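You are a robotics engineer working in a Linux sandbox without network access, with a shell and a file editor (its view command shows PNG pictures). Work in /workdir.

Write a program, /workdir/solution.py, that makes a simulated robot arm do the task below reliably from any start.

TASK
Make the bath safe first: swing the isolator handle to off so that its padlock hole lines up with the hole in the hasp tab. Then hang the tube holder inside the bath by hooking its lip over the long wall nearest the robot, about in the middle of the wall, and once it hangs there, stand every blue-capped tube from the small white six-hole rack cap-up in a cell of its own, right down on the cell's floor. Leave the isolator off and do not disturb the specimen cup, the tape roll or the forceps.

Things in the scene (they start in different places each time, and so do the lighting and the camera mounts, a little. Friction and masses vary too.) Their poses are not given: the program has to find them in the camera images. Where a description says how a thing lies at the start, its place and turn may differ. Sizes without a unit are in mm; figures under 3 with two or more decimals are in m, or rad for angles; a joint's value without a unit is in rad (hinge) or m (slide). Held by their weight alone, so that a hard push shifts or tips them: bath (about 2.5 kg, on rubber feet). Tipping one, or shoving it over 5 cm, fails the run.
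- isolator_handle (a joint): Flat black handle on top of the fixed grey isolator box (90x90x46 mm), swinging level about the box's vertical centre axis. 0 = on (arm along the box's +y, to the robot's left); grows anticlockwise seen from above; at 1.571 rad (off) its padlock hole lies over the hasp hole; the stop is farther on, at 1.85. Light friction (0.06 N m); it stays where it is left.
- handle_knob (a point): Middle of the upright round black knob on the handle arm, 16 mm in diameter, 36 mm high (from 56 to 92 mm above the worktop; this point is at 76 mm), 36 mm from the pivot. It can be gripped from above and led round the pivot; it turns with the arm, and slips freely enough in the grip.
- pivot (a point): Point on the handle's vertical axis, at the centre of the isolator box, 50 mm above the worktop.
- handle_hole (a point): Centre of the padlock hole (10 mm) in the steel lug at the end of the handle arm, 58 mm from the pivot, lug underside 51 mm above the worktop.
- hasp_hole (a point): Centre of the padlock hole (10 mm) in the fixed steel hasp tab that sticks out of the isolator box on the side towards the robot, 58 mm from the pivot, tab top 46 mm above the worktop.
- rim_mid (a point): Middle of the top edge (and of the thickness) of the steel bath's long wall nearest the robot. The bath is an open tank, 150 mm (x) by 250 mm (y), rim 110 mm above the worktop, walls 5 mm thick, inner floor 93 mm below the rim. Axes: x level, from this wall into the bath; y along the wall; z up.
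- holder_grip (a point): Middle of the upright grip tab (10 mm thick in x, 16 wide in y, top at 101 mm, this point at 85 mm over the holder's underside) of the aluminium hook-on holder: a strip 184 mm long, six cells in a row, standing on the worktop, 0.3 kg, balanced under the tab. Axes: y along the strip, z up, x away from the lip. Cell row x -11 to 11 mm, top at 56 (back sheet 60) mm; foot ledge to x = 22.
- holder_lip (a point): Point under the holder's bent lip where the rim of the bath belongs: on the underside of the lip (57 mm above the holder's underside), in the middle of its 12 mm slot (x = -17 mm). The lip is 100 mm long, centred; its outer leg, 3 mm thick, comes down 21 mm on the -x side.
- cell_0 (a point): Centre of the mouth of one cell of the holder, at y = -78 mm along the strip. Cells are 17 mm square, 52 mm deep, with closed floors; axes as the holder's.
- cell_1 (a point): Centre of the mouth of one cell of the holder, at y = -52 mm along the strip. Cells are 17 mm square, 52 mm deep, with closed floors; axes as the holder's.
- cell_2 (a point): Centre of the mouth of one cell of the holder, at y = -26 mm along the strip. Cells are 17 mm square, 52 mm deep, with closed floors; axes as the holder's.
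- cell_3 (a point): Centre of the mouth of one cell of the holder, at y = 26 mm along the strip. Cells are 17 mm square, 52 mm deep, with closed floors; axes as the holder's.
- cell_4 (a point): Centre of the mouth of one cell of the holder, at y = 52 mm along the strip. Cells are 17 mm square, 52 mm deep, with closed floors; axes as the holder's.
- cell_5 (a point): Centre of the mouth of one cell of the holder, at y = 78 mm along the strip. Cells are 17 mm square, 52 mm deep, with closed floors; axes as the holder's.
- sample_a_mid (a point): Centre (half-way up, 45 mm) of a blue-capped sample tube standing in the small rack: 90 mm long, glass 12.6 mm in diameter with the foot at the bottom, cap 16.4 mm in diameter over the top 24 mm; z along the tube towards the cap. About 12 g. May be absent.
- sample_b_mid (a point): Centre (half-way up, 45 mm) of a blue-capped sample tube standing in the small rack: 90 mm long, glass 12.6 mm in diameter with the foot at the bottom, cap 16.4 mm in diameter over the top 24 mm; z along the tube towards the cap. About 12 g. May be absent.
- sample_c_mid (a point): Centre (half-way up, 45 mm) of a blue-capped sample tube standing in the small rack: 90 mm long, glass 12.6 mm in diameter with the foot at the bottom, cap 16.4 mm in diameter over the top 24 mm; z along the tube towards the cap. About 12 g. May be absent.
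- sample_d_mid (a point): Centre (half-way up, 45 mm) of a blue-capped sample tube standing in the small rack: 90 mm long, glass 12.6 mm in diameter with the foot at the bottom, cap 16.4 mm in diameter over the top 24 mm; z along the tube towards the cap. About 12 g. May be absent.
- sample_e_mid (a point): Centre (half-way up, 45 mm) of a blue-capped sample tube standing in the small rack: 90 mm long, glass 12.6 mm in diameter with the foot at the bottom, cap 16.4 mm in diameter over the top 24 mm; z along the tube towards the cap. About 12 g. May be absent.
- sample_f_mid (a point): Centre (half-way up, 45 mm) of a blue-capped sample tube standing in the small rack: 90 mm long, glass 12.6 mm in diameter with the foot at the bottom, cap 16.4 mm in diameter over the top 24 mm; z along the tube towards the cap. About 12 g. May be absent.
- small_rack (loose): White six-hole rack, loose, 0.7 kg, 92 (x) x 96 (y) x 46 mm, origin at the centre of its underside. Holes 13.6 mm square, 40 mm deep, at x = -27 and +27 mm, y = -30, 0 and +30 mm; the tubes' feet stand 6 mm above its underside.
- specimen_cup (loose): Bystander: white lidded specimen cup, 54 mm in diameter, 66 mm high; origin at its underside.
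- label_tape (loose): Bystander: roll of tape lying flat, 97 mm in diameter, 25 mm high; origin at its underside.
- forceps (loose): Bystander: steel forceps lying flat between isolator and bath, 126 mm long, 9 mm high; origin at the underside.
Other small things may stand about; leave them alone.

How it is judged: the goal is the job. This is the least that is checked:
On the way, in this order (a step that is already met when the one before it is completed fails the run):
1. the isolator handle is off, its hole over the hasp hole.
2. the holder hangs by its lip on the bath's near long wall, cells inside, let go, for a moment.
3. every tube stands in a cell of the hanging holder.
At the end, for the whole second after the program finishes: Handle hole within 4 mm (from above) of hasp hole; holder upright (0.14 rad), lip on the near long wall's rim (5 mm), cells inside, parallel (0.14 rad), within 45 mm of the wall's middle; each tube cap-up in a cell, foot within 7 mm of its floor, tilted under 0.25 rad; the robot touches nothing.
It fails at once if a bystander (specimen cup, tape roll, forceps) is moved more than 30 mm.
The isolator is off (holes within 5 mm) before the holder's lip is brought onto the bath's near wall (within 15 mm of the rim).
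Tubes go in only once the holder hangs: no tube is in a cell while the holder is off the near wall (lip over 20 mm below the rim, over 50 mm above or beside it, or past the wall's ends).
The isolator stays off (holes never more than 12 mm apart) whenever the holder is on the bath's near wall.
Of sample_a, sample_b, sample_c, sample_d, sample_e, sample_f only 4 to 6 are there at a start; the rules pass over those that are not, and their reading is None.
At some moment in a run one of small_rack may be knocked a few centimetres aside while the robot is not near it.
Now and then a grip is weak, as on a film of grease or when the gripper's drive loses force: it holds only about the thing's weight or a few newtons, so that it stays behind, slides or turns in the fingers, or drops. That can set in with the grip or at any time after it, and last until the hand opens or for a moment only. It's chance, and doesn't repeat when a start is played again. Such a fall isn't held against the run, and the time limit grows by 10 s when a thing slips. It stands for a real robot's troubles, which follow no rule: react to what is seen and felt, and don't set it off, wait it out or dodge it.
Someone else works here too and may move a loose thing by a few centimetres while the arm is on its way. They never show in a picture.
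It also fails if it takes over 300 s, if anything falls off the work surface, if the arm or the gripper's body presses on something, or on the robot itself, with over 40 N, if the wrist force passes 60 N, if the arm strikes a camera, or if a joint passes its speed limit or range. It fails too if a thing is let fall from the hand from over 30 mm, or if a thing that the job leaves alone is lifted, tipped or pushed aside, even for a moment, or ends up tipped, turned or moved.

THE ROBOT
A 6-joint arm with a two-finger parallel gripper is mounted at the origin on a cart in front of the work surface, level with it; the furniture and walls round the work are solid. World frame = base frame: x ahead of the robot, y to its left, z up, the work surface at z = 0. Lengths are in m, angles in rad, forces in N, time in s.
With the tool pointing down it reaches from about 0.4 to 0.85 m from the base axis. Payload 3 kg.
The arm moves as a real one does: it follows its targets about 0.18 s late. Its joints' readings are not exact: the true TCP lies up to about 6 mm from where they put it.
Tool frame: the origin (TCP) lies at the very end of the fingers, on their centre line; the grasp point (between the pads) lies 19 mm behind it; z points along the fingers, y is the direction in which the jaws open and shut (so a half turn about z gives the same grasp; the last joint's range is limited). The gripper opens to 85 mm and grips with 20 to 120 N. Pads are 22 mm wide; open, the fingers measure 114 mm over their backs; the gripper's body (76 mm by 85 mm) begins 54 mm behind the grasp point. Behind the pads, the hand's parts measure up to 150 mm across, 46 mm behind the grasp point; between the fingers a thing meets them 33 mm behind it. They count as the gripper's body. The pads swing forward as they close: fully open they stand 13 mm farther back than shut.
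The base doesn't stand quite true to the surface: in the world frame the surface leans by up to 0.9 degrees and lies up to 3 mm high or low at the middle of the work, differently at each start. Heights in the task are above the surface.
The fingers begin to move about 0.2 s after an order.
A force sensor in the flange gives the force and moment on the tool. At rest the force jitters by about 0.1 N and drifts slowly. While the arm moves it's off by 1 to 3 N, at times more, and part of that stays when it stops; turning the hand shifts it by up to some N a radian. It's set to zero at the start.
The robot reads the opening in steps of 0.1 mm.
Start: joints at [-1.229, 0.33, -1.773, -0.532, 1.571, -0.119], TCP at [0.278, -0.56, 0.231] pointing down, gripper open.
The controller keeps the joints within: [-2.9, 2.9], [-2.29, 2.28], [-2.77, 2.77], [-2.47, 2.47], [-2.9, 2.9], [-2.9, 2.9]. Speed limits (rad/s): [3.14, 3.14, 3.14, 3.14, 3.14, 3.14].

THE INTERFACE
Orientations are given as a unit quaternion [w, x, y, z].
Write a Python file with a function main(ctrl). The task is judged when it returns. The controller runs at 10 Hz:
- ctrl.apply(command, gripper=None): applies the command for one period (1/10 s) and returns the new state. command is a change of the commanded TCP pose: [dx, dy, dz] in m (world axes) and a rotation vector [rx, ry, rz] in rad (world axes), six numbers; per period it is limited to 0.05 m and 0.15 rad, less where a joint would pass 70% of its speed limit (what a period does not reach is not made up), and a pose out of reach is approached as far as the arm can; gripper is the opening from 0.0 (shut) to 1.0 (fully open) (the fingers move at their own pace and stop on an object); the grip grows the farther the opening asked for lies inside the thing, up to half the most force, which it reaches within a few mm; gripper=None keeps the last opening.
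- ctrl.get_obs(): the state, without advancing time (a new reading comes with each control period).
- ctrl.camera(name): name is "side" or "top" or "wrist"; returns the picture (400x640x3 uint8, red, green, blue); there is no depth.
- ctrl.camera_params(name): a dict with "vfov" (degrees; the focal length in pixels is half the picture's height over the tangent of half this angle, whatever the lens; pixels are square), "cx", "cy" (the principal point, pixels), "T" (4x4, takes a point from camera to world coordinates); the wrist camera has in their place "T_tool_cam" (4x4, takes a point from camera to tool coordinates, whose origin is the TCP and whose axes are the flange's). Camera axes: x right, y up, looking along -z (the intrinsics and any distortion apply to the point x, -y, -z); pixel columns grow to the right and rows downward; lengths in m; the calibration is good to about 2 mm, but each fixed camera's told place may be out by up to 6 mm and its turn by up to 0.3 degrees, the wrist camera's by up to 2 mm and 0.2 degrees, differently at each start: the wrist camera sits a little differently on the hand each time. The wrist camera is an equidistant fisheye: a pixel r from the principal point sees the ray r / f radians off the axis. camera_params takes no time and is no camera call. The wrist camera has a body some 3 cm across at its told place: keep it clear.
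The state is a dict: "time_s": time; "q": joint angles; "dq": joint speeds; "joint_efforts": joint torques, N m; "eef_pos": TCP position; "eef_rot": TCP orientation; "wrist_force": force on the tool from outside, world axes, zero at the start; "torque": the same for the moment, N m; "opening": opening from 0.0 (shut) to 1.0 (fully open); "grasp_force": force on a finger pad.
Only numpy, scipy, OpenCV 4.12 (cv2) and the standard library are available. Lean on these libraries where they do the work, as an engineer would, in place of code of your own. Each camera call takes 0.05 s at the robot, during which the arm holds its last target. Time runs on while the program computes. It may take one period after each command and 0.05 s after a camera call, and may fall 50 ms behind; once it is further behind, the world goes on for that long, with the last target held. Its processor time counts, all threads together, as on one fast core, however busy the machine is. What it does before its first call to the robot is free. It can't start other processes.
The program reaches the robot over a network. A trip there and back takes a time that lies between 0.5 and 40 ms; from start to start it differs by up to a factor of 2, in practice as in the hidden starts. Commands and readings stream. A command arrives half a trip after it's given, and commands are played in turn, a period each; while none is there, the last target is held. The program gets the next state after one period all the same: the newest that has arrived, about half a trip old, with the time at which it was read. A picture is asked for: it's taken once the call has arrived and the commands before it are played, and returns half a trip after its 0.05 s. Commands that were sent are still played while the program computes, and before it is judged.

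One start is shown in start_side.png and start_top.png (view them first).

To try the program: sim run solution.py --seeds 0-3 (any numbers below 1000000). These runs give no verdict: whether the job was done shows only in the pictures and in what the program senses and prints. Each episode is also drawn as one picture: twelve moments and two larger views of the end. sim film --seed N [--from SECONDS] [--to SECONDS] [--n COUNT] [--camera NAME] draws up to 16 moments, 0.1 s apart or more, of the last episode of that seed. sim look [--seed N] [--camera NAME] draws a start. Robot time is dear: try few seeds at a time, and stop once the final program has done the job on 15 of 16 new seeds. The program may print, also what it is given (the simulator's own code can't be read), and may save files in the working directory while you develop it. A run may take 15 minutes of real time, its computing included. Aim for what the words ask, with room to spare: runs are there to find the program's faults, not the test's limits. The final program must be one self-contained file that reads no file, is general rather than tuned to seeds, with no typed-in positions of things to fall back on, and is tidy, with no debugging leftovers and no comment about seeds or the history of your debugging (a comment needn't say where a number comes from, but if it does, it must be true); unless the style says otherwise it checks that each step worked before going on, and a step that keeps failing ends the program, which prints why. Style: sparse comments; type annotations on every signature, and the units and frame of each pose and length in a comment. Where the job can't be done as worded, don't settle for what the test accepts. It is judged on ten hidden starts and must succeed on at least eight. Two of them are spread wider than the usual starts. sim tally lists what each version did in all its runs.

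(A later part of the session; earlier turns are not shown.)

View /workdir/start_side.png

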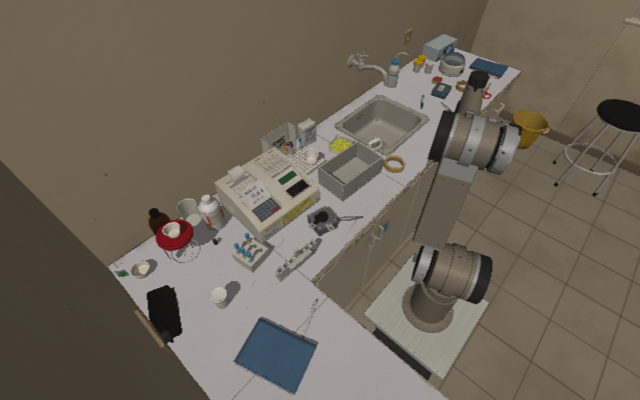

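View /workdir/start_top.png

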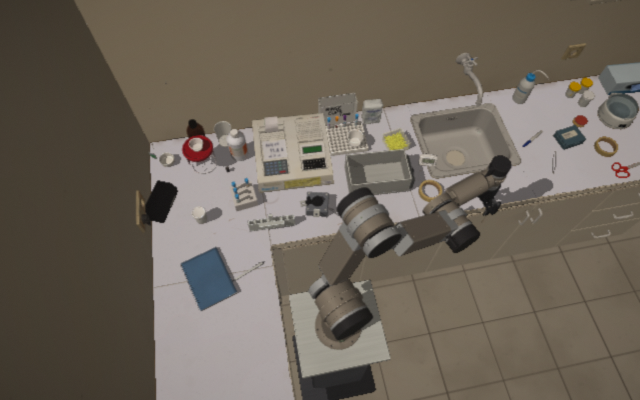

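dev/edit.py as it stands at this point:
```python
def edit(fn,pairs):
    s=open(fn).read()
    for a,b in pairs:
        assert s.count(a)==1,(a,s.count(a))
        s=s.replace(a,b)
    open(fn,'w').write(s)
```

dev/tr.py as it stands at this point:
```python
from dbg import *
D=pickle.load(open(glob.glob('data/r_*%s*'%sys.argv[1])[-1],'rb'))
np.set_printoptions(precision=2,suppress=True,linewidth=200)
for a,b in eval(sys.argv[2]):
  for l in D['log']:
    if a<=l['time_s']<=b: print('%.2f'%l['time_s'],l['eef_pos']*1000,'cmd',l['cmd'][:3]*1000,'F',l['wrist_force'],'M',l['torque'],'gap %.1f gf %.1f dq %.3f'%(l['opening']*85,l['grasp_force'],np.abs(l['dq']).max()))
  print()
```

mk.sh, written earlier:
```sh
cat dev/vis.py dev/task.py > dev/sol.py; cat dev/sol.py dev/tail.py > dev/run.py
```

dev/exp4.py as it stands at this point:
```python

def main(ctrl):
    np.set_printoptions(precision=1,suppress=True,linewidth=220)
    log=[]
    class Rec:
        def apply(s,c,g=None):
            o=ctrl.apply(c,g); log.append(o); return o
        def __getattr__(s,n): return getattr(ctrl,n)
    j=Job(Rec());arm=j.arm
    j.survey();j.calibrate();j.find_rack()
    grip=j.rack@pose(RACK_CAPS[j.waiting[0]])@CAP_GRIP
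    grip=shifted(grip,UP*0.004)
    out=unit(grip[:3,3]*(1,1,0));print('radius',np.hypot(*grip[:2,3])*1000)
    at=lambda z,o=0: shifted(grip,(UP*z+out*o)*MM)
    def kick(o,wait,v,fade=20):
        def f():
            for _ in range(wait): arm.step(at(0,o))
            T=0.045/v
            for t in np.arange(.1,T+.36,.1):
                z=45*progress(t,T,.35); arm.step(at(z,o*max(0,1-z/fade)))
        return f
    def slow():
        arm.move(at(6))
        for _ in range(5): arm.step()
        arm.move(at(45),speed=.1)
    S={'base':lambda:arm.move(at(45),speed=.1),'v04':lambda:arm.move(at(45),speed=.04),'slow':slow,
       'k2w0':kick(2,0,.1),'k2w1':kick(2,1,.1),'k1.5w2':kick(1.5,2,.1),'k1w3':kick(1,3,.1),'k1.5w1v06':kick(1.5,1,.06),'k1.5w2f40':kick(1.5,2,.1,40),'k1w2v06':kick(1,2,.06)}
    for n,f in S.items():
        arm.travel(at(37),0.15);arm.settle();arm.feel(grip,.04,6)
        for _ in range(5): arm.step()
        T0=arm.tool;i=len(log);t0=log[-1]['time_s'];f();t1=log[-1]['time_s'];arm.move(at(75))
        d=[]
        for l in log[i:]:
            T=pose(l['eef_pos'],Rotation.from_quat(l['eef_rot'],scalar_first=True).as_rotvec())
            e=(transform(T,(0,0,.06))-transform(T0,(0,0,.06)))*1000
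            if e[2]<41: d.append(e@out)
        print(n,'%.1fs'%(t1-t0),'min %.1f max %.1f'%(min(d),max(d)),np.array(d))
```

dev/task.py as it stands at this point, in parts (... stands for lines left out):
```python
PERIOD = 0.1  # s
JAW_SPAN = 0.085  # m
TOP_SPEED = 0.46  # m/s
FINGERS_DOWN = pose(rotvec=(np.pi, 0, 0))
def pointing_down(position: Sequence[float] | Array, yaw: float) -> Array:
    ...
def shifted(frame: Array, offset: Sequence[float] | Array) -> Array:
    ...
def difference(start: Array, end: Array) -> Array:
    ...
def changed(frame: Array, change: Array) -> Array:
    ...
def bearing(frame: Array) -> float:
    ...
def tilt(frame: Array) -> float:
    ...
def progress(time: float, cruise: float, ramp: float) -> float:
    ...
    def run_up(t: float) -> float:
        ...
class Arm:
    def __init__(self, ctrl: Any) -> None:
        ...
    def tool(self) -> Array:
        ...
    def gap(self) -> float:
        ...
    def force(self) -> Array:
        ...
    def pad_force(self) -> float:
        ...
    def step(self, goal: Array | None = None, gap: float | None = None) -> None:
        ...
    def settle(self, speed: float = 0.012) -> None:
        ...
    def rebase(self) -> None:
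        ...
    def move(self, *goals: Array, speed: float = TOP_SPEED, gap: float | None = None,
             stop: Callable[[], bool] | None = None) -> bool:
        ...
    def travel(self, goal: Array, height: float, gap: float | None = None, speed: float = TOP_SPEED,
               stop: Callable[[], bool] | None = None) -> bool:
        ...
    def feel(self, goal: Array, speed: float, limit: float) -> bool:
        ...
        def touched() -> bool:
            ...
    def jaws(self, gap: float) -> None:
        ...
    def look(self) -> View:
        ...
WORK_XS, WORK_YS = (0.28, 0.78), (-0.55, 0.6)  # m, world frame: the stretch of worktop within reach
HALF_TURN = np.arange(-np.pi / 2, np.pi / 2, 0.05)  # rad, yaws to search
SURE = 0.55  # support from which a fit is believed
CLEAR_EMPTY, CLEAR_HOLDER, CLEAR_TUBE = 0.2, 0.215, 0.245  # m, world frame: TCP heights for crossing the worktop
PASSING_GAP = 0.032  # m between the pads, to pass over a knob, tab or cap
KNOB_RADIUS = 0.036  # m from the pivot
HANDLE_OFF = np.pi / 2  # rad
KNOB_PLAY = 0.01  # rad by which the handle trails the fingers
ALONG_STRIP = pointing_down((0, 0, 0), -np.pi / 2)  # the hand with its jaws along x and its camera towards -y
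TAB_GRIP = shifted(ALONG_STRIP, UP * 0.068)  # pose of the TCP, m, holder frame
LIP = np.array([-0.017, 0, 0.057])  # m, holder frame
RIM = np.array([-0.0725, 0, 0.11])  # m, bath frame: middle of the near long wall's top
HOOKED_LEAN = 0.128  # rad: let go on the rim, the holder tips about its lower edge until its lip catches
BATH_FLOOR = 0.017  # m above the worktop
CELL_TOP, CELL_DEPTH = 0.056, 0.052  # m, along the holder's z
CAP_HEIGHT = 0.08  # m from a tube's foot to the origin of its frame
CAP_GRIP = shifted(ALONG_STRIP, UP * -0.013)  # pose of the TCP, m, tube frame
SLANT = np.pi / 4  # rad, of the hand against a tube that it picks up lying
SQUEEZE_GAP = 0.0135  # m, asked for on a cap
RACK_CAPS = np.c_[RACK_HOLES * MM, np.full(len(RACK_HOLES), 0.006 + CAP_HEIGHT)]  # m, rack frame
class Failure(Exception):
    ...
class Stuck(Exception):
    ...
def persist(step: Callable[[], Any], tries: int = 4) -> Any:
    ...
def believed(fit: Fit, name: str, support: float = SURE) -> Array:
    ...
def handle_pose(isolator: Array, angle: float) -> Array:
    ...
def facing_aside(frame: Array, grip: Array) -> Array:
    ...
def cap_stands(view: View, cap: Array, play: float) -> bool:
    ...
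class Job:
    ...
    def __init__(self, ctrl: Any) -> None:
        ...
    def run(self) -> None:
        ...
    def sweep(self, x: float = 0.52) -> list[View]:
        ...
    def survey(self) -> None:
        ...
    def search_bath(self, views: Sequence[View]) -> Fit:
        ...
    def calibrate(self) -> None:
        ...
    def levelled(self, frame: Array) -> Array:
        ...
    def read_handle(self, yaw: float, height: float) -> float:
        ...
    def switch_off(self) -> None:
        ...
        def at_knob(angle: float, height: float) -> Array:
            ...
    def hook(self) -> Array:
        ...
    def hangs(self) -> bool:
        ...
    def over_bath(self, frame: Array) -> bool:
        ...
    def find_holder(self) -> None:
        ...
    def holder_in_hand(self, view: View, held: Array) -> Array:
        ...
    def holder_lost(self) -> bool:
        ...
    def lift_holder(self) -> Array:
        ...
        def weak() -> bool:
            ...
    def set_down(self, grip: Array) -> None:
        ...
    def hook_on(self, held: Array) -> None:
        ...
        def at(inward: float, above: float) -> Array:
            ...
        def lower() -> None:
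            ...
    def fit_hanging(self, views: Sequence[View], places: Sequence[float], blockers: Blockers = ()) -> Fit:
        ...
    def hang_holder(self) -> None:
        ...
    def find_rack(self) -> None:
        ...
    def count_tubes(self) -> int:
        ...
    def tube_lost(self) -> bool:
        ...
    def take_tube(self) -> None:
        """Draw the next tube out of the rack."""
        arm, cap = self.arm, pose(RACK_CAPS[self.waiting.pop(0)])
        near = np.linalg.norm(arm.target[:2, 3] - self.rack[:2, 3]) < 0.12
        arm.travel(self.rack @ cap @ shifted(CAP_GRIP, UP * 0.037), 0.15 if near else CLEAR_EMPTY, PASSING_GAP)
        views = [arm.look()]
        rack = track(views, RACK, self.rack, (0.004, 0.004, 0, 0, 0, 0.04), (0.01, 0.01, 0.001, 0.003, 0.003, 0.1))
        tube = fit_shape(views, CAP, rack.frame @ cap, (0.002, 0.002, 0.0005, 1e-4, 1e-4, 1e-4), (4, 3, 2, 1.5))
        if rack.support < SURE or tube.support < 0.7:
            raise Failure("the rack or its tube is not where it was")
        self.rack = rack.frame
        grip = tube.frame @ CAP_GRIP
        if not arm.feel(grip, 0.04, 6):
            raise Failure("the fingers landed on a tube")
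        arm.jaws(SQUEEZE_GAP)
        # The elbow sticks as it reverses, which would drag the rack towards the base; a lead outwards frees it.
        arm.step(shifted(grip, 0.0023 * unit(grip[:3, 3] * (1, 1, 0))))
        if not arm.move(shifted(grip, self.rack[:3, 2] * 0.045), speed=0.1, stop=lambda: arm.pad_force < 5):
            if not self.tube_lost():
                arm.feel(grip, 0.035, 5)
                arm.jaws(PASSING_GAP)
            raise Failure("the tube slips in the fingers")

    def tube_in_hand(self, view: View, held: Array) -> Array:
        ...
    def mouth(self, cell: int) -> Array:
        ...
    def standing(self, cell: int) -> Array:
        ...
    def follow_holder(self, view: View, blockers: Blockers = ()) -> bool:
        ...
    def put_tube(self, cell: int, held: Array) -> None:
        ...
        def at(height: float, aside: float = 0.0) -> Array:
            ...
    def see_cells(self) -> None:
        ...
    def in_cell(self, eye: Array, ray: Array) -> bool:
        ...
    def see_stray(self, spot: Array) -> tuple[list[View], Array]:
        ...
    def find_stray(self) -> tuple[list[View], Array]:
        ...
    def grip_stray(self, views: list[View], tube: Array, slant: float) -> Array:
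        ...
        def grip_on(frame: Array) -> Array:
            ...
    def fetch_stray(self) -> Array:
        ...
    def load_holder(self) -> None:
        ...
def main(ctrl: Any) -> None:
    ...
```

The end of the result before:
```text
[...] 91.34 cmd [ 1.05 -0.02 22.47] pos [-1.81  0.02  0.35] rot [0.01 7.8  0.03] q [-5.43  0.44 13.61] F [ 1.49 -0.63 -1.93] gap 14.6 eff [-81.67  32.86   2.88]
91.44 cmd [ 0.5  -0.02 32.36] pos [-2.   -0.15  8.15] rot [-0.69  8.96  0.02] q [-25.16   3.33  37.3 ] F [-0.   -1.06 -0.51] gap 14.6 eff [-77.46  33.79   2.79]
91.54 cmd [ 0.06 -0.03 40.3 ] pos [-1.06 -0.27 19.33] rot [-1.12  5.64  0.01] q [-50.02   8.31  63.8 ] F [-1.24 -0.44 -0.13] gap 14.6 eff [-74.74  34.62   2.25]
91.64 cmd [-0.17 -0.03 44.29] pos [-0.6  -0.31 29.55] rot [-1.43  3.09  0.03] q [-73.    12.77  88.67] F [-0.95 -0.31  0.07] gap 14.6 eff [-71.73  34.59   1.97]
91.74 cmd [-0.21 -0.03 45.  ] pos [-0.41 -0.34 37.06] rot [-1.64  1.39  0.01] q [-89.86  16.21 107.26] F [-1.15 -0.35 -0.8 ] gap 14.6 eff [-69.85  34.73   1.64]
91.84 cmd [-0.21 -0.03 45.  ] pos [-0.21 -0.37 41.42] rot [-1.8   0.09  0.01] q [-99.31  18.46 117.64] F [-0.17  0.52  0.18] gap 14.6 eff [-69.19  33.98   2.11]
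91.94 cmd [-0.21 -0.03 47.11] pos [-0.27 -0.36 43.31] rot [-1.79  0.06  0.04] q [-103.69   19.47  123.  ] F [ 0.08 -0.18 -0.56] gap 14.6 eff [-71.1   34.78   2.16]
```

```bash
cd /workdir && python3 - <<'E'
s=open('dev/exp4.py').read()
i=s.index("    def kick")
s=s[:i]+'''    P=lambda l: transform(pose(l['eef_pos'],Rotation.from_quat(l['eef_rot'],scalar_first=True).as_rotvec()),(0,0,.06))
    G=transform(grip,(0,0,.06))
    for d,o,w in ((4,2.5,0),(4,2.5,2),(4,4,0),(4,4,2),(6,3,1),(6,5,1),(3,3,3),(6,4,3)):
        arm.travel(at(37),0.15);arm.settle();arm.feel(at(-d,-o),.04,6)
        i=len(log);arm.move(grip)
        for _ in range(w): arm.step()
        k=len(log)
        for _ in range(6): arm.step()
        m=len(log);arm.move(at(45),speed=.1);arm.move(at(75))
        e=np.array([P(l)-G for l in log[i:]])*1000;r=e@out
        print((d,o,w),'approach',r[:k-i],'closing',r[k-i:m-i],'z',e[k-i+3,2].round(1),'draw',r[m-i:][e[m-i:,2]<41])
'''
s=s.replace("grip=shifted(grip,UP*0.004)","")
open('dev/exp5.py','w').write(s)
E
cat dev/sol.py dev/exp5.py > dev/run3.py; time sim run dev/run3.py --seeds 14,15 2>&1 | cut -c1-250
```

```text
seed 14: ran (58.39 s, 1.46 s of it while the program computed)
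  peaks (forces smoothed over 0.04 s; joint_speed as a share of its limit): {'wrist_N': 1.41, 'joint_speed': 0.59}
  printed:
    radius 647.7014240882519
    (4, 2.5, 0) approach [-2.4 -2.4] closing [-2.6 -3.4 -2.4 -1.9 -1.2 -0.6] z -3.6 draw [-0.3 -0.2 -0.2 -0.1  0.1  0.2  0.3  0.3]
    (4, 2.5, 2) approach [-2.4 -2.4 -2.6 -3.4] closing [-2.4 -1.9 -1.2 -0.6 -0.3 -0.2] z -1.3 draw [-0.1 -0.1 -0.1 -0.   0.1  0.2  0.3  0.3]
    (4, 4, 0) approach [-3.9 -3.9] closing [-3.8 -2.6 -1.6 -1.2 -0.9 -0.8] z -2.0 draw [-0.7 -0.9 -1.  -0.3 -0.   0.2  0.3  0.3]
    (4, 4, 2) approach [-3.9 -3.9 -3.8 -2.6] closing [-1.6 -1.2 -0.9 -0.8 -0.7 -0.6] z -1.7 draw [-0.6 -0.5 -0.6 -0.1  0.1  0.3  0.3  0.3]
    (6, 3, 1) approach [-2.9 -2.9 -4.2] closing [-4.1 -2.4 -1.3 -0.7 -0.4 -0.2] z -1.3 draw [-0.1 -0.1 -0.1 -0.1  0.1  0.2  0.3  0.3]
    (6, 5, 1) approach [-4.9 -4.9 -4.8] closing [-3.3 -2.4 -1.8 -1.  -0.5 -0.3] z -2.0 draw [-0.1 -0.1 -0.1 -0.1  0.1  0.2  0.3  0.3]
    (3, 3, 3) approach [-2.9 -2.9 -2.9 -2.4 -1.5] closing [-1.  -0.7 -0.5 -0.5 -0.4 -0.4] z -1.1 draw [-0.4 -0.6 -1.  -0.5 -0.1  0.1  0.3  0.3]
    (6, 4, 3) approach [-3.9 -3.9 -4.6 -3.7 -2.6] closing [-1.4 -0.8 -0.4 -0.2 -0.1 -0. ] z -0.4 draw [ 0.  -0.  -0.1 -0.   0.1  0.2  0.3  0.3]
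seed 15: ran (58.48 s, 1.52 s of it while the program computed)
  peaks (forces smoothed over 0.04 s; joint_speed as a share of its limit): {'wrist_N': 1.39, 'joint_speed': 0.59}
  printed:
    radius 609.6816899766258
    (4, 2.5, 0) approach [-2.4 -2.4] closing [-2.8 -3.7 -2.8 -1.7 -1.  -0.5] z -2.9 draw [-0.3 -0.2 -0.2 -0.1  0.   0.2  0.3  0.3]
    (4, 2.5, 2) approach [-2.4 -2.5 -2.8 -3.7] closing [-2.8 -1.7 -1.  -0.5 -0.3 -0.1] z -0.9 draw [-0.1 -0.1 -0.1 -0.1  0.1  0.2  0.3  0.3]
    (4, 4, 0) approach [-3.9 -4. ] closing [-4.  -3.  -2.  -1.5 -1.2 -1.1] z -2.5 draw [-0.8 -0.7 -0.1  0.   0.1  0.2  0.3  0.3]
    (4, 4, 2) approach [-4.  -3.9 -4.  -3. ] closing [-2.  -1.5 -1.2 -1.1 -0.8 -0.6] z -2.2 draw [-0.5  0.1  0.1  0.1  0.2  0.3  0.3  0.3]
    (6, 3, 1) approach [-2.9 -2.9 -4.5] closing [-4.1 -2.3 -1.3 -0.7 -0.4 -0.2] z -1.1 draw [-0.1 -0.1 -0.1 -0.1  0.1  0.2  0.3  0.3]
    (6, 5, 1) approach [-4.9 -4.9 -5.2] closing [-3.8 -2.5 -1.4 -0.8 -0.4 -0.2] z -1.3 draw [-0.1 -0.1 -0.1 -0.1  0.   0.2  0.3  0.3]
    (3, 3, 3) approach [-3.  -3.  -3.  -2.7 -1.8] closing [-1.2 -1.  -0.8 -0.7 -0.7 -0.6] z -1.5 draw [-0.6 -0.3 -0.5  0.   0.1  0.2  0.3  0.3]
    (6, 4, 3) approach [-3.9 -3.9 -5.  -4.  -2.3] closing [-1.3 -0.7 -0.4 -0.2 -0.1 -0.1] z -0.3 draw [-0.  -0.  -0.1 -0.1  0.1  0.2  0.3  0.3]
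seed 14 drawn, picture: /workdir/pics/film_40_14.png
seed 15 drawn, picture: /workdir/pics/film_40_15.png
2 run

real	4m12.939s
user	0m0.116s
sys	0m0.026s
```

```bash
cd /workdir && PYTHONPATH=dev python3 - <<'E'
from edit import edit
edit('dev/task.py',[
('''        if not arm.feel(grip, 0.04, 6):
            raise Failure("the fingers landed on a tube")
        arm.jaws(SQUEEZE_GAP)
        # The elbow sticks as it reverses, which would drag the rack towards the base; a lead outwards frees it.
        arm.step(shifted(grip, 0.0023 * unit(grip[:3, 3] * (1, 1, 0))))
''','''        # Joints stick as they reverse, which would drag the rack; so they reverse before the fingers close.
        if not arm.feel(shifted(grip, -0.006 * UP - 0.0035 * unit(grip[:3, 3] * (1, 1, 0))), 0.043, 6):
            raise Failure("the fingers landed on a tube")
        arm.move(grip)
        arm.settle(0.04)
        arm.jaws(SQUEEZE_GAP)
'''),
])
E
sh dev/mk.sh; python3 -m pyflakes dev/sol.py; time sim run dev/run.py --seeds 15-18 2>&1 | cut -c1-250; for f in $(ls -t data/*.txt | head -4); do echo $f; grep -E "RACK|feel False" $f | cut -c1-140; done
```

```text
seed 15: ran (127.17 s, 2.53 s of it while the program computed)
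  peaks (forces smoothed over 0.04 s; joint_speed as a share of its limit): {'wrist_N': 5.03, 'joint_speed': 0.59}; upsets: ['small_rack knocked at 33.8 s']
  printed:
    18.3 handle 0.245
    25.7 handle 1.561
    25.7 The isolator is off, to within 0.010 rad.
    43.7 hang lip [ 4.978 -0.181 -2.045] tilt 0.127
    43.7 The holder hangs, leaning by 0.127 rad.
    46.0 The rack holds 6 tubes.
    125.6 hang lip [ 5.332 -0.122 -2.613] tilt 0.130
    125.6 Done: the isolator is off, the holder hangs and every tube stands in a cell.
    data/r_397907_37672 real 631 s 29 pictures; weak ['122.7(+6.9):10.6N/15.9', '122.8(+7.0):3.1N/16.1', '122.9(+7.1):2.9N/16.1', '123.0(+7.2):2.9N/16.1', '123.1(+7.3):2.9N/16.1', '123.2(+7.4):2.9N/16.1', '123.3(+7.5):2.9N/16.1', '123.4(+7.6):2.9N/16
seed 16: ran (122.34 s, 2.6 s of it while the program computed)
  peaks (forces smoothed over 0.04 s; joint_speed as a share of its limit): {'wrist_N': 20.68, 'joint_speed': 0.6}; upsets: ['holder was moved 20 mm at 17.5 s']
  printed:
    18.2 handle 0.021
    26.1 handle 1.582
    26.1 The isolator is off, to within 0.011 rad.
    44.1 hang lip [ 4.607 -0.907 -1.191] tilt 0.129
    44.1 The holder hangs, leaning by 0.129 rad.
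    46.4 The rack holds 5 tubes.
    92.4 Trying again: the tube slips in the fingers
    120.8 hang lip [ 4.849 -0.763 -1.989] tilt 0.133
    120.8 Done: the isolator is off, the holder hangs and every tube stands in a cell.
    data/r_370438_37604 real 561 s 29 pictures; weak ['90.4(+1.0):4.7N/16.1', '90.5(+1.1):0.7N/16.2', '111.7(+0.6):11.6N/15.7', '111.8(+0.7):11.3N/15.7', '111.9(+0.8):11.2N/15.7', '112.0(+0.9):11.2N/15.7', '112.1(+1.0):11.2N/15.7', '112.2(+1.1):11.2N
seed 17: ran (134.37 s, 2.73 s of it while the program computed)
  peaks (forces smoothed over 0.04 s; joint_speed as a share of its limit): {'wrist_N': 10.41, 'joint_speed': 0.59}; upsets: ['small_rack knocked at 23.0 s']
  printed:
    18.5 handle 0.263
    25.9 handle 1.558
    25.9 The isolator is off, to within 0.013 rad.
    44.0 hang lip [ 4.459 -1.115 -0.845] tilt 0.130
    44.0 The holder hangs, leaning by 0.130 rad.
    46.3 The rack holds 6 tubes.
    117.8 Trying again: the tube slips in the fingers
    132.9 hang lip [ 4.994 -0.992  0.565] tilt 0.128
    132.9 Done: the isolator is off, the holder hangs and every tube stands in a cell.
    data/r_237399_37697 real 653 s 31 pictures; weak ['92.9(+3.6):1.4N/16.2', '116.8(+0.6):3.4N/16.1', '116.9(+0.7):3.1N/16.1', '117.0(+0.8):3.1N/16.1', '117.1(+0.9):3.1N/16.1', '117.2(+1.0):3.1N/16.1', '117.3(+1.1):3.1N/16.1'] 7
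seed 18: ran (114.62 s, 2.52 s of it while the program computed)
  peaks (forces smoothed over 0.04 s; joint_speed as a share of its limit): {'wrist_N': 6.05, 'joint_speed': 0.59}; upsets: ['holder was moved 35 mm at 18.0 s', 'small_rack knocked at 23.9 s']
  printed:
    18.3 handle 0.167
    25.9 handle 1.561
    25.9 The isolator is off, to within 0.010 rad.
    43.7 hang lip [ 4.232 -0.982 -1.145] tilt 0.130
    43.7 The holder hangs, leaning by 0.130 rad.
    46.2 The rack holds 5 tubes.
    113.1 hang lip [ 4.499 -0.861 -2.235] tilt 0.136
    113.1 Done: the isolator is off, the holder hangs and every tube stands in a cell.
    data/r_661887_37556 real 513 s 27 pictures; weak [] 0
seed 15 drawn, picture: /workdir/pics/film_44_15.png
seed 16 drawn, picture: /workdir/pics/film_44_16.png
seed 17 drawn, picture: /workdir/pics/film_44_17.png
seed 18 drawn, picture: /workdir/pics/film_44_18.png
4 run
data/r_237399_37697.txt
6.5 #2 RACK [2, 3] [607.2 308.1 7.6 | 0.002 -0.011 0.049] 0.81 
41.0 feel False peak 13.2/2 left [ 0.269  1.382 -2.864]
46.3 #23 RACK [15] [581.9 276.7 9.2 | 0.004 -0.002 0.054] 0.78 
48.1 #31 RACK [16] [581.1 276.3 9.8 | 0.004 -0.001 0.055] 0.76 
60.9 #38 RACK [18] [581.1 276.7 9.7 | 0.005 0.001 0.054] 0.81 
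73.9 #45 RACK [20] [581.4 276.6 10.0 | 0.003 0.002 0.051] 0.75 
87.0 #52 RACK [22] [581.1 276.4 9.3 | 0.005 0.001 0.054] 0.83 
100.4 #59 RACK [24] [581.3 276.3 9.4 | 0.004 0.000 0.053] 0.85 
114.0 #66 RACK [26] [581.4 276.3 9.7 | 0.002 0.000 0.051] 0.86 
119.2 #69 RACK [27] [581.3 276.4 11.4 | 0.005 0.002 0.054] 0.89 
120.7 #77 RACK [28] [581.5 275.8 10.9 | 0.006 0.002 0.053] 0.77 
data/r_397907_37672.txt
6.5 #2 RACK [2, 3] [575.1 292.6 3.8 | -0.001 -0.005 0.236] 0.76 
40.7 feel False peak 8.1/2 left [-0.216  0.439 -1.787]
46.0 #23 RACK [15] [517.5 281.0 8.2 | 0.001 -0.001 0.240] 0.44 
47.8 #31 RACK [16] [515.5 281.4 6.7 | 0.005 0.000 0.243] 0.83 
60.6 #38 RACK [18] [515.6 282.2 5.4 | 0.008 0.001 0.239] 0.79 
73.7 #45 RACK [20] [516.0 282.3 4.7 | 0.006 0.001 0.237] 0.80 
86.9 #52 RACK [22] [515.7 281.9 4.8 | 0.009 -0.001 0.239] 0.81 
100.2 #59 RACK [24] [515.8 282.0 4.6 | 0.011 -0.001 0.238] 0.75 
113.7 #66 RACK [26] [516.0 282.0 4.7 | 0.009 -0.001 0.236] 0.70 
data/r_370438_37604.txt
6.4 #2 RACK [2, 3] [608.7 301.5 2.9 | 0.002 0.004 1.461] 0.71 
41.2 feel False peak 12.8/2 left [-0.169  1.005 -2.106]
46.4 #23 RACK [15] [608.0 300.5 4.0 | 0.001 0.000 1.462] 0.76 
48.3 #31 RACK [16] [607.3 300.4 3.2 | -0.001 -0.001 1.458] 0.72 
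61.2 #38 RACK [18] [607.4 300.0 3.5 | -0.002 0.003 1.460] 0.78 
74.2 #45 RACK [20] [607.7 300.1 3.7 | -0.005 0.006 1.460] 0.79 
87.2 #52 RACK [22] [607.7 300.2 3.6 | -0.006 0.006 1.462] 0.81 
91.9 feel False peak 22.9/5 left [-1.074 -0.818 -4.021]
93.9 #55 RACK [23] [608.4 300.9 4.4 | 0.003 0.001 1.456] 0.77 
95.3 #63 RACK [24] [608.2 301.2 4.2 | 0.001 0.001 1.452] 0.79 
108.8 #70 RACK [26] [608.2 300.9 3.8 | -0.001 0.001 1.454] 0.88 
data/r_661887_37556.txt
6.4 #2 RACK [2, 3] [602.2 317.9 6.7 | 0.002 -0.016 0.152] 0.81 
40.8 feel False peak 8.7/2 left [ 0.23   1.158 -1.844]
46.2 #23 RACK [15] [652.1 320.5 9.4 | 0.001 -0.017 0.159] 0.78 
47.7 #31 RACK [16] [651.5 320.1 9.4 | 0.002 -0.016 0.161] 0.79 
60.7 #38 RACK [18] [651.4 319.9 9.7 | 0.000 -0.015 0.162] 0.78 
73.9 #45 RACK [20] [651.4 319.9 9.1 | 0.001 -0.016 0.160] 0.85 
87.2 #52 RACK [22] [651.5 319.9 8.8 | 0.002 -0.016 0.160] 0.89 
101.0 #59 RACK [24] [651.6 319.9 9.0 | 0.001 -0.016 0.158] 0.86 

real	11m48.696s
user	0m0.104s
sys	0m0.037s
```

View /workdir/pics/film_44_16.png

```bash
cd /workdir && python3 dev/tr.py 370438_37604.pkl "[(89.9,92.8)]"; tail -1 data/r_370438_37604.txt | cut -c1-300; grep TUBE data/r_370438_37604.txt data/r_237399_37697.txt | cut -c1-170; sim tally | tail -4
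```

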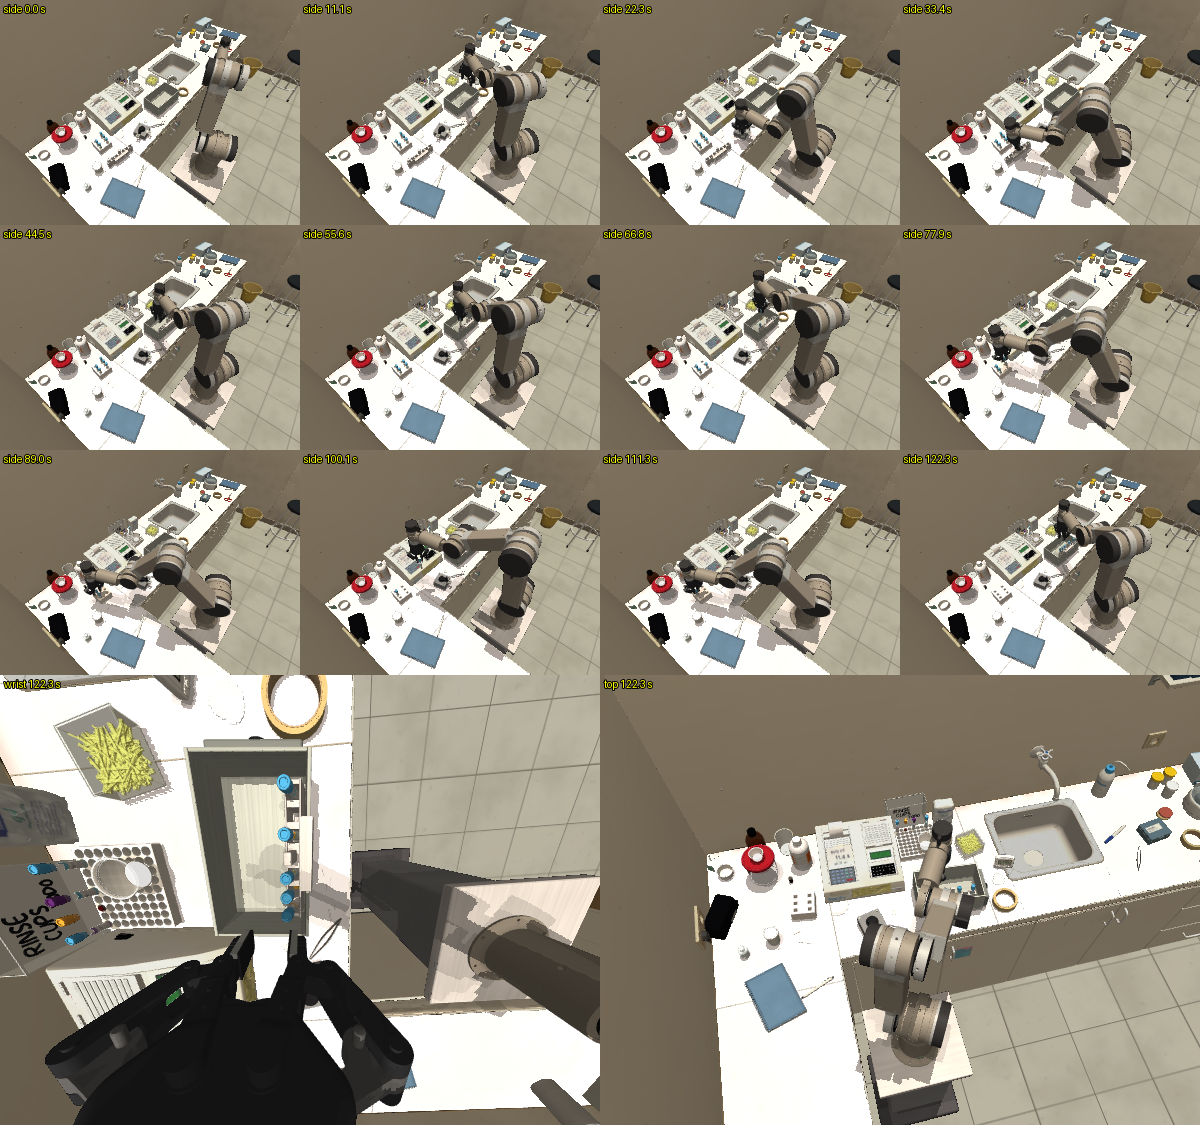

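```text
89.92 [609.77 327.39  76.18] cmd [-0.   0.   0.7] F [ 2.03  0.77 -0.3 ] M [ 0.06 -0.1   0.01] gap 14.6 gf 49.4 dq 0.004
90.02 [609.57 327.3   76.47] cmd [-0.02  0.03  3.96] F [ 2.09  1.16 -0.79] M [ 0.07 -0.1   0.02] gap 14.6 gf 49.4 dq 0.033
90.12 [609.57 327.31  78.62] cmd [-0.04  0.05  7.93] F [ 2.78  1.13 -0.33] M [ 0.07 -0.1   0.02] gap 14.6 gf 49.4 dq 0.082
90.22 [609.64 327.32  83.63] cmd [-0.05  0.06  9.9 ] F [ 1.75  1.3  -0.19] M [ 0.07 -0.1   0.02] gap 14.6 gf 49.4 dq 0.150
90.32 [609.65 327.56  91.29] cmd [-0.05  0.06  9.9 ] F [ 2.43  1.81 -1.11] M [ 0.08 -0.1   0.01] gap 14.6 gf 49.4 dq 0.201
90.42 [609.52 328.06 100.31] cmd [-0.04  0.05  7.93] F [ 1.95  1.07 -1.15] M [ 0.06 -0.1   0.02] gap 16.1 gf 4.7 dq 0.216
90.52 [609.57 328.17 108.78] cmd [ 0.   -0.   -0.36] F [ 2.31  0.61 -0.51] M [ 0.06 -0.1   0.01] gap 16.2 gf 0.7 dq 0.163
90.62 [609.55 328.17 113.44] cmd [ 0.01 -0.01 -1.88] F [ 2.25  1.36 -0.46] M [ 0.08 -0.1   0.01] gap 14.4 gf 44.2 dq 0.062
90.72 [609.42 328.11 114.28] cmd [ 0.02 -0.02 -3.27] F [ 2.13  1.26 -0.88] M [ 0.08 -0.11  0.01] gap 14.4 gf 44.2 dq 0.002
90.82 [609.43 328.11 114.3 ] cmd [ 0.02 -0.02 -3.5 ] F [ 2.21  1.16 -0.75] M [ 0.08 -0.11  0.02] gap 14.4 gf 44.2 dq 0.001
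90.92 [609.7  328.21 114.18] cmd [ 0.02 -0.02 -3.5 ] F [1.47 0.35 0.05] M [-0.07 -0.03  0.01] gap 14.4 gf 44.1 dq 0.096
91.02 [610.89 328.62 111.79] cmd [ 0.02 -0.02 -3.5 ] F [0.24 0.01 1.69] M [-0.53  0.31  0.01] gap 14.4 gf 44.4 dq 0.100
91.12 [611.61 328.87 108.02] cmd [ 0.02 -0.02 -3.5 ] F [ 0.51 -0.03  1.66] M [-0.39  0.4   0.  ] gap 14.4 gf 44.3 dq 0.098
91.22 [611.11 328.67 103.14] cmd [ 0.02 -0.02 -3.5 ] F [ 0.53  0.93 -0.19] M [-0.07  0.13  0.01] gap 14.4 gf 44.2 dq 0.091
91.32 [610.48 328.42  98.41] cmd [ 0.02 -0.02 -3.5 ] F [1.65 0.79 0.16] M [ 0.05 -0.09  0.02] gap 14.4 gf 44.2 dq 0.091
91.42 [610.05 328.25  94.16] cmd [ 0.02 -0.02 -3.5 ] F [1.79 1.69 0.01] M [ 0.06 -0.07  0.01] gap 14.4 gf 44.2 dq 0.090
91.52 [609.79 328.14  90.23] cmd [ 0.02 -0.02 -3.5 ] F [ 1.93  1.36 -0.03] M [ 0.06 -0.08  0.02] gap 14.4 gf 44.2 dq 0.086
91.62 [609.66 328.08  86.5 ] cmd [ 0.02 -0.02 -3.46] F [ 2.26  1.14 -0.04] M [ 0.06 -0.09  0.02] gap 14.4 gf 44.2 dq 0.083
91.72 [609.57 328.05  82.94] cmd [ 0.01 -0.02 -2.52] F [ 2.24  1.35 -0.17] M [ 0.04 -0.12  0.02] gap 14.4 gf 44.2 dq 0.077
91.82 [609.96 328.17  80.58] cmd [ 0.   -0.01 -0.83] F [ 1.25 -0.91 14.  ] M [-0.34  0.1   0.02] gap 14.4 gf 45.6 dq 0.100
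91.92 [610.85 328.52  80.47] cmd [-0.03  0.03  5.11] F [ 0.38 -1.28 21.6 ] M [-0.7   0.37  0.01] gap 14.4 gf 46.4 dq 0.010
92.02 [610.85 328.53  80.48] cmd [0. 0. 0.] F [-0.05 -1.6  20.8 ] M [-0.71  0.37  0.01] gap 14.4 gf 46.4 dq 0.002
92.12 [610.86 328.53  80.49] cmd [0. 0. 0.] F [ 0.13 -1.58 20.84] M [-0.7   0.38  0.  ] gap 14.4 gf 46.4 dq 0.001
92.22 [610.67 328.49  80.22] cmd [0. 0. 0.] F [ 1.6   1.37 -1.17] M [ 0.06 -0.05  0.01] gap 25.3 gf 0.0 dq 0.002
92.32 [609.94 328.19  79.42] cmd [0. 0. 0.] F [2.09 1.33 0.06] M [ 0.06 -0.08  0.01] gap 31.9 gf 0.0 dq 0.043
92.42 [609.4  327.97  78.82] cmd [0. 0. 0.] F [1.98 1.24 0.44] M [ 0.07 -0.08  0.  ] gap 31.9 gf 0.0 dq 0.020
92.52 [609.05 327.83  78.58] cmd [0.   0.   2.14] F [ 2.19  1.37 -0.13] M [ 0.07 -0.09  0.01] gap 31.9 gf 0.0 dq 0.027
92.62 [608.96 327.79  80.73] cmd [ 0.    0.   12.24] F [ 2.49  1.29 -0.73] M [ 0.07 -0.1   0.01] gap 31.9 gf 0.0 dq 0.091
92.72 [608.02 327.41  86.92] cmd [ 0.    0.   24.91] F [ 2.81  0.77 -1.32] M [ 0.08 -0.12  0.02] gap 31.9 gf 0.0 dq 0.272

120.8 weak ['90.4(+1.0):4.7N/16.1', '90.5(+1.1):0.7N/16.2', '111.7(+0.6):11.6N/15.7', '111.8(+0.7):11.3N/15.7', '111.9(+0.8):11.2N/15.7', '112.0(+0.9):11.2N/15.7', '112.1(+1.0):11.2N/15.7', '112.2(+1.1):11.2N/15.7', '112.3(+1.2):11.2N/15.7', '112.4(+1.3):11.2N/15.7', '112.5(+1.4):11.2N/15.7', '112.6
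data/r_370438_37604.txt:54.4 #35 TUBE [17] [496.1 -176.8 248.8 | -0.023 0.119 -0.068] 0.90 in tool [0.6 -0.0 1.3 | -0.009 0.001 -0.000]
data/r_370438_37604.txt:67.4 #42 TUBE [19] [495.7 -202.8 247.1 | -0.026 0.126 -0.067] 0.88 in tool [0.6 -0.0 0.6 | -0.010 0.000 -0.000]
data/r_370438_37604.txt:80.3 #49 TUBE [21] [493.8 -228.8 248.2 | -0.023 0.125 -0.069] 0.90 in tool [0.5 -0.0 0.7 | -0.006 -0.000 0.000]
data/r_370438_37604.txt:101.8 #67 TUBE [25] [490.0 -280.8 248.2 | -0.027 0.125 -0.067] 0.90 in tool [0.4 0.0 0.4 | -0.012 0.000 -0.000]
data/r_370438_37604.txt:115.4 #74 TUBE [27] [486.4 -333.6 252.9 | -0.026 0.123 -0.068] 0.88 in tool [0.6 0.0 0.8 | -0.010 0.000 -0.000]
data/r_237399_37697.txt:54.0 #35 TUBE [17] [558.4 -219.8 245.9 | 0.013 0.111 -0.058] 0.90 in tool [0.2 0.1 1.2 | 0.010 -0.001 -0.000]
data/r_237399_37697.txt:67.0 #42 TUBE [19] [558.4 -245.9 242.7 | 0.012 0.118 -0.056] 0.92 in tool [0.6 0.0 -0.1 | 0.010 -0.003 -0.000]
data/r_237399_37697.txt:80.2 #49 TUBE [21] [556.8 -271.9 244.5 | 0.017 0.119 -0.055] 0.97 in tool [0.6 0.0 0.6 | 0.016 -0.001 -0.000]
data/r_237399_37697.txt:93.4 #56 TUBE [23] [552.3 -323.8 238.4 | 0.009 0.119 -0.054] 0.92 in tool [0.5 0.0 -4.4 | 0.006 0.002 0.000]
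data/r_237399_37697.txt:106.9 #63 TUBE [25] [551.6 -350.7 246.3 | 0.008 0.118 -0.059] 0.97 in tool [0.6 0.0 0.8 | 0.007 0.000 0.000]
data/r_237399_37697.txt:127.4 #81 TUBE [29] [549.2 -376.2 245.6 | 0.016 0.111 -0.058] 0.97 in tool [0.2 0.1 1.5 | 0.014 -0.004 -0.000]
version 11, dev/run.py: 4 runs, on seeds 9,13-15; peak wrist force 22 N, highest fall 0 mm, largest shift of a thing to be left alone 57 mm
version 12, dev/run3.py: 2 runs, on seeds 14-15; peak wrist force 1 N, highest fall 0 mm, largest shift of a thing to be left alone 0 mm
version 13, dev/run.py: 4 runs, on seeds 15-18; peak wrist force 21 N, highest fall 2 mm, largest shift of a thing to be left alone 57 mm
The program as it stands hasn't run.
```

```bash
cd /workdir && cp dev/sol.py solution.py && awk 'length>120{print FILENAME":"FNR": "length}' solution.py; python3 -m pyflakes solution.py; grep -n -i -E "seed|debug|open\(|pickle" solution.py; time sim run solution.py --seeds 100-103 2>&1 | cut -c1-250
```

```text
seed 100: ran (52.04 s, 2.26 s of it while the program computed)
  peaks (forces smoothed over 0.04 s; joint_speed as a share of its limit): {'wrist_N': 4.09, 'joint_speed': 0.6}; upsets: ['small_rack knocked at 20.6 s']
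  printed:
    The isolator is off, to within 0.018 rad.
    The holder hangs, leaning by 0.130 rad.
    Trying again: fewer than four tubes are seen in the rack
    Trying again: fewer than four tubes are seen in the rack
    Trying again: fewer than four tubes are seen in the rack
    Stopped: fewer than four tubes are seen in the rack.
seed 101: ran (115.22 s, 2.46 s of it while the program computed)
  peaks (forces smoothed over 0.04 s; joint_speed as a share of its limit): {'wrist_N': 7.92, 'joint_speed': 0.59}; upsets: ['small_rack knocked at 34.5 s']
  printed:
    The isolator is off, to within 0.014 rad.
    The holder hangs, leaning by 0.128 rad.
    The rack holds 5 tubes.
    Done: the isolator is off, the holder hangs and every tube stands in a cell.
seed 102: ran (118.08 s, 2.77 s of it while the program computed)
  peaks (forces smoothed over 0.04 s; joint_speed as a share of its limit): {'wrist_N': 8.77, 'joint_speed': 0.59}; upsets: ['holder was moved 26 mm at 26.9 s', 'small_rack knocked at 58.9 s']
  printed:
    The isolator is off, to within 0.014 rad.
    The holder hangs, leaning by 0.129 rad.
    The rack holds 4 tubes.
    Trying again: the rack or its tube is not where it was
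    Trying again: the tube slips in the fingers
    Trying again: the tube slips in the fingers
    Done: the isolator is off, the holder hangs and every tube stands in a cell.
seed 103: ran (110.56 s, 2.64 s of it while the program computed)
  peaks (forces smoothed over 0.04 s; joint_speed as a share of its limit): {'wrist_N': 7.51, 'joint_speed': 0.59}; upsets: ['holder was moved 18 mm at 17.9 s', 'small_rack knocked at 37.7 s']
  printed:
    The isolator is off, to within 0.011 rad.
    The holder hangs, leaning by 0.121 rad.
    Trying again: part of the rack is out of sight
    The rack holds 4 tubes.
    Trying again: the tube slips in the fingers
    Done: the isolator is off, the holder hangs and every tube stands in a cell.
seed 100 drawn, picture: /workdir/pics/film_48_100.png
seed 101 drawn, picture: /workdir/pics/film_48_101.png
seed 102 drawn, picture: /workdir/pics/film_48_102.png
seed 103 drawn, picture: /workdir/pics/film_48_103.png
4 run

real	9m49.075s
user	0m0.100s
sys	0m0.026s
```

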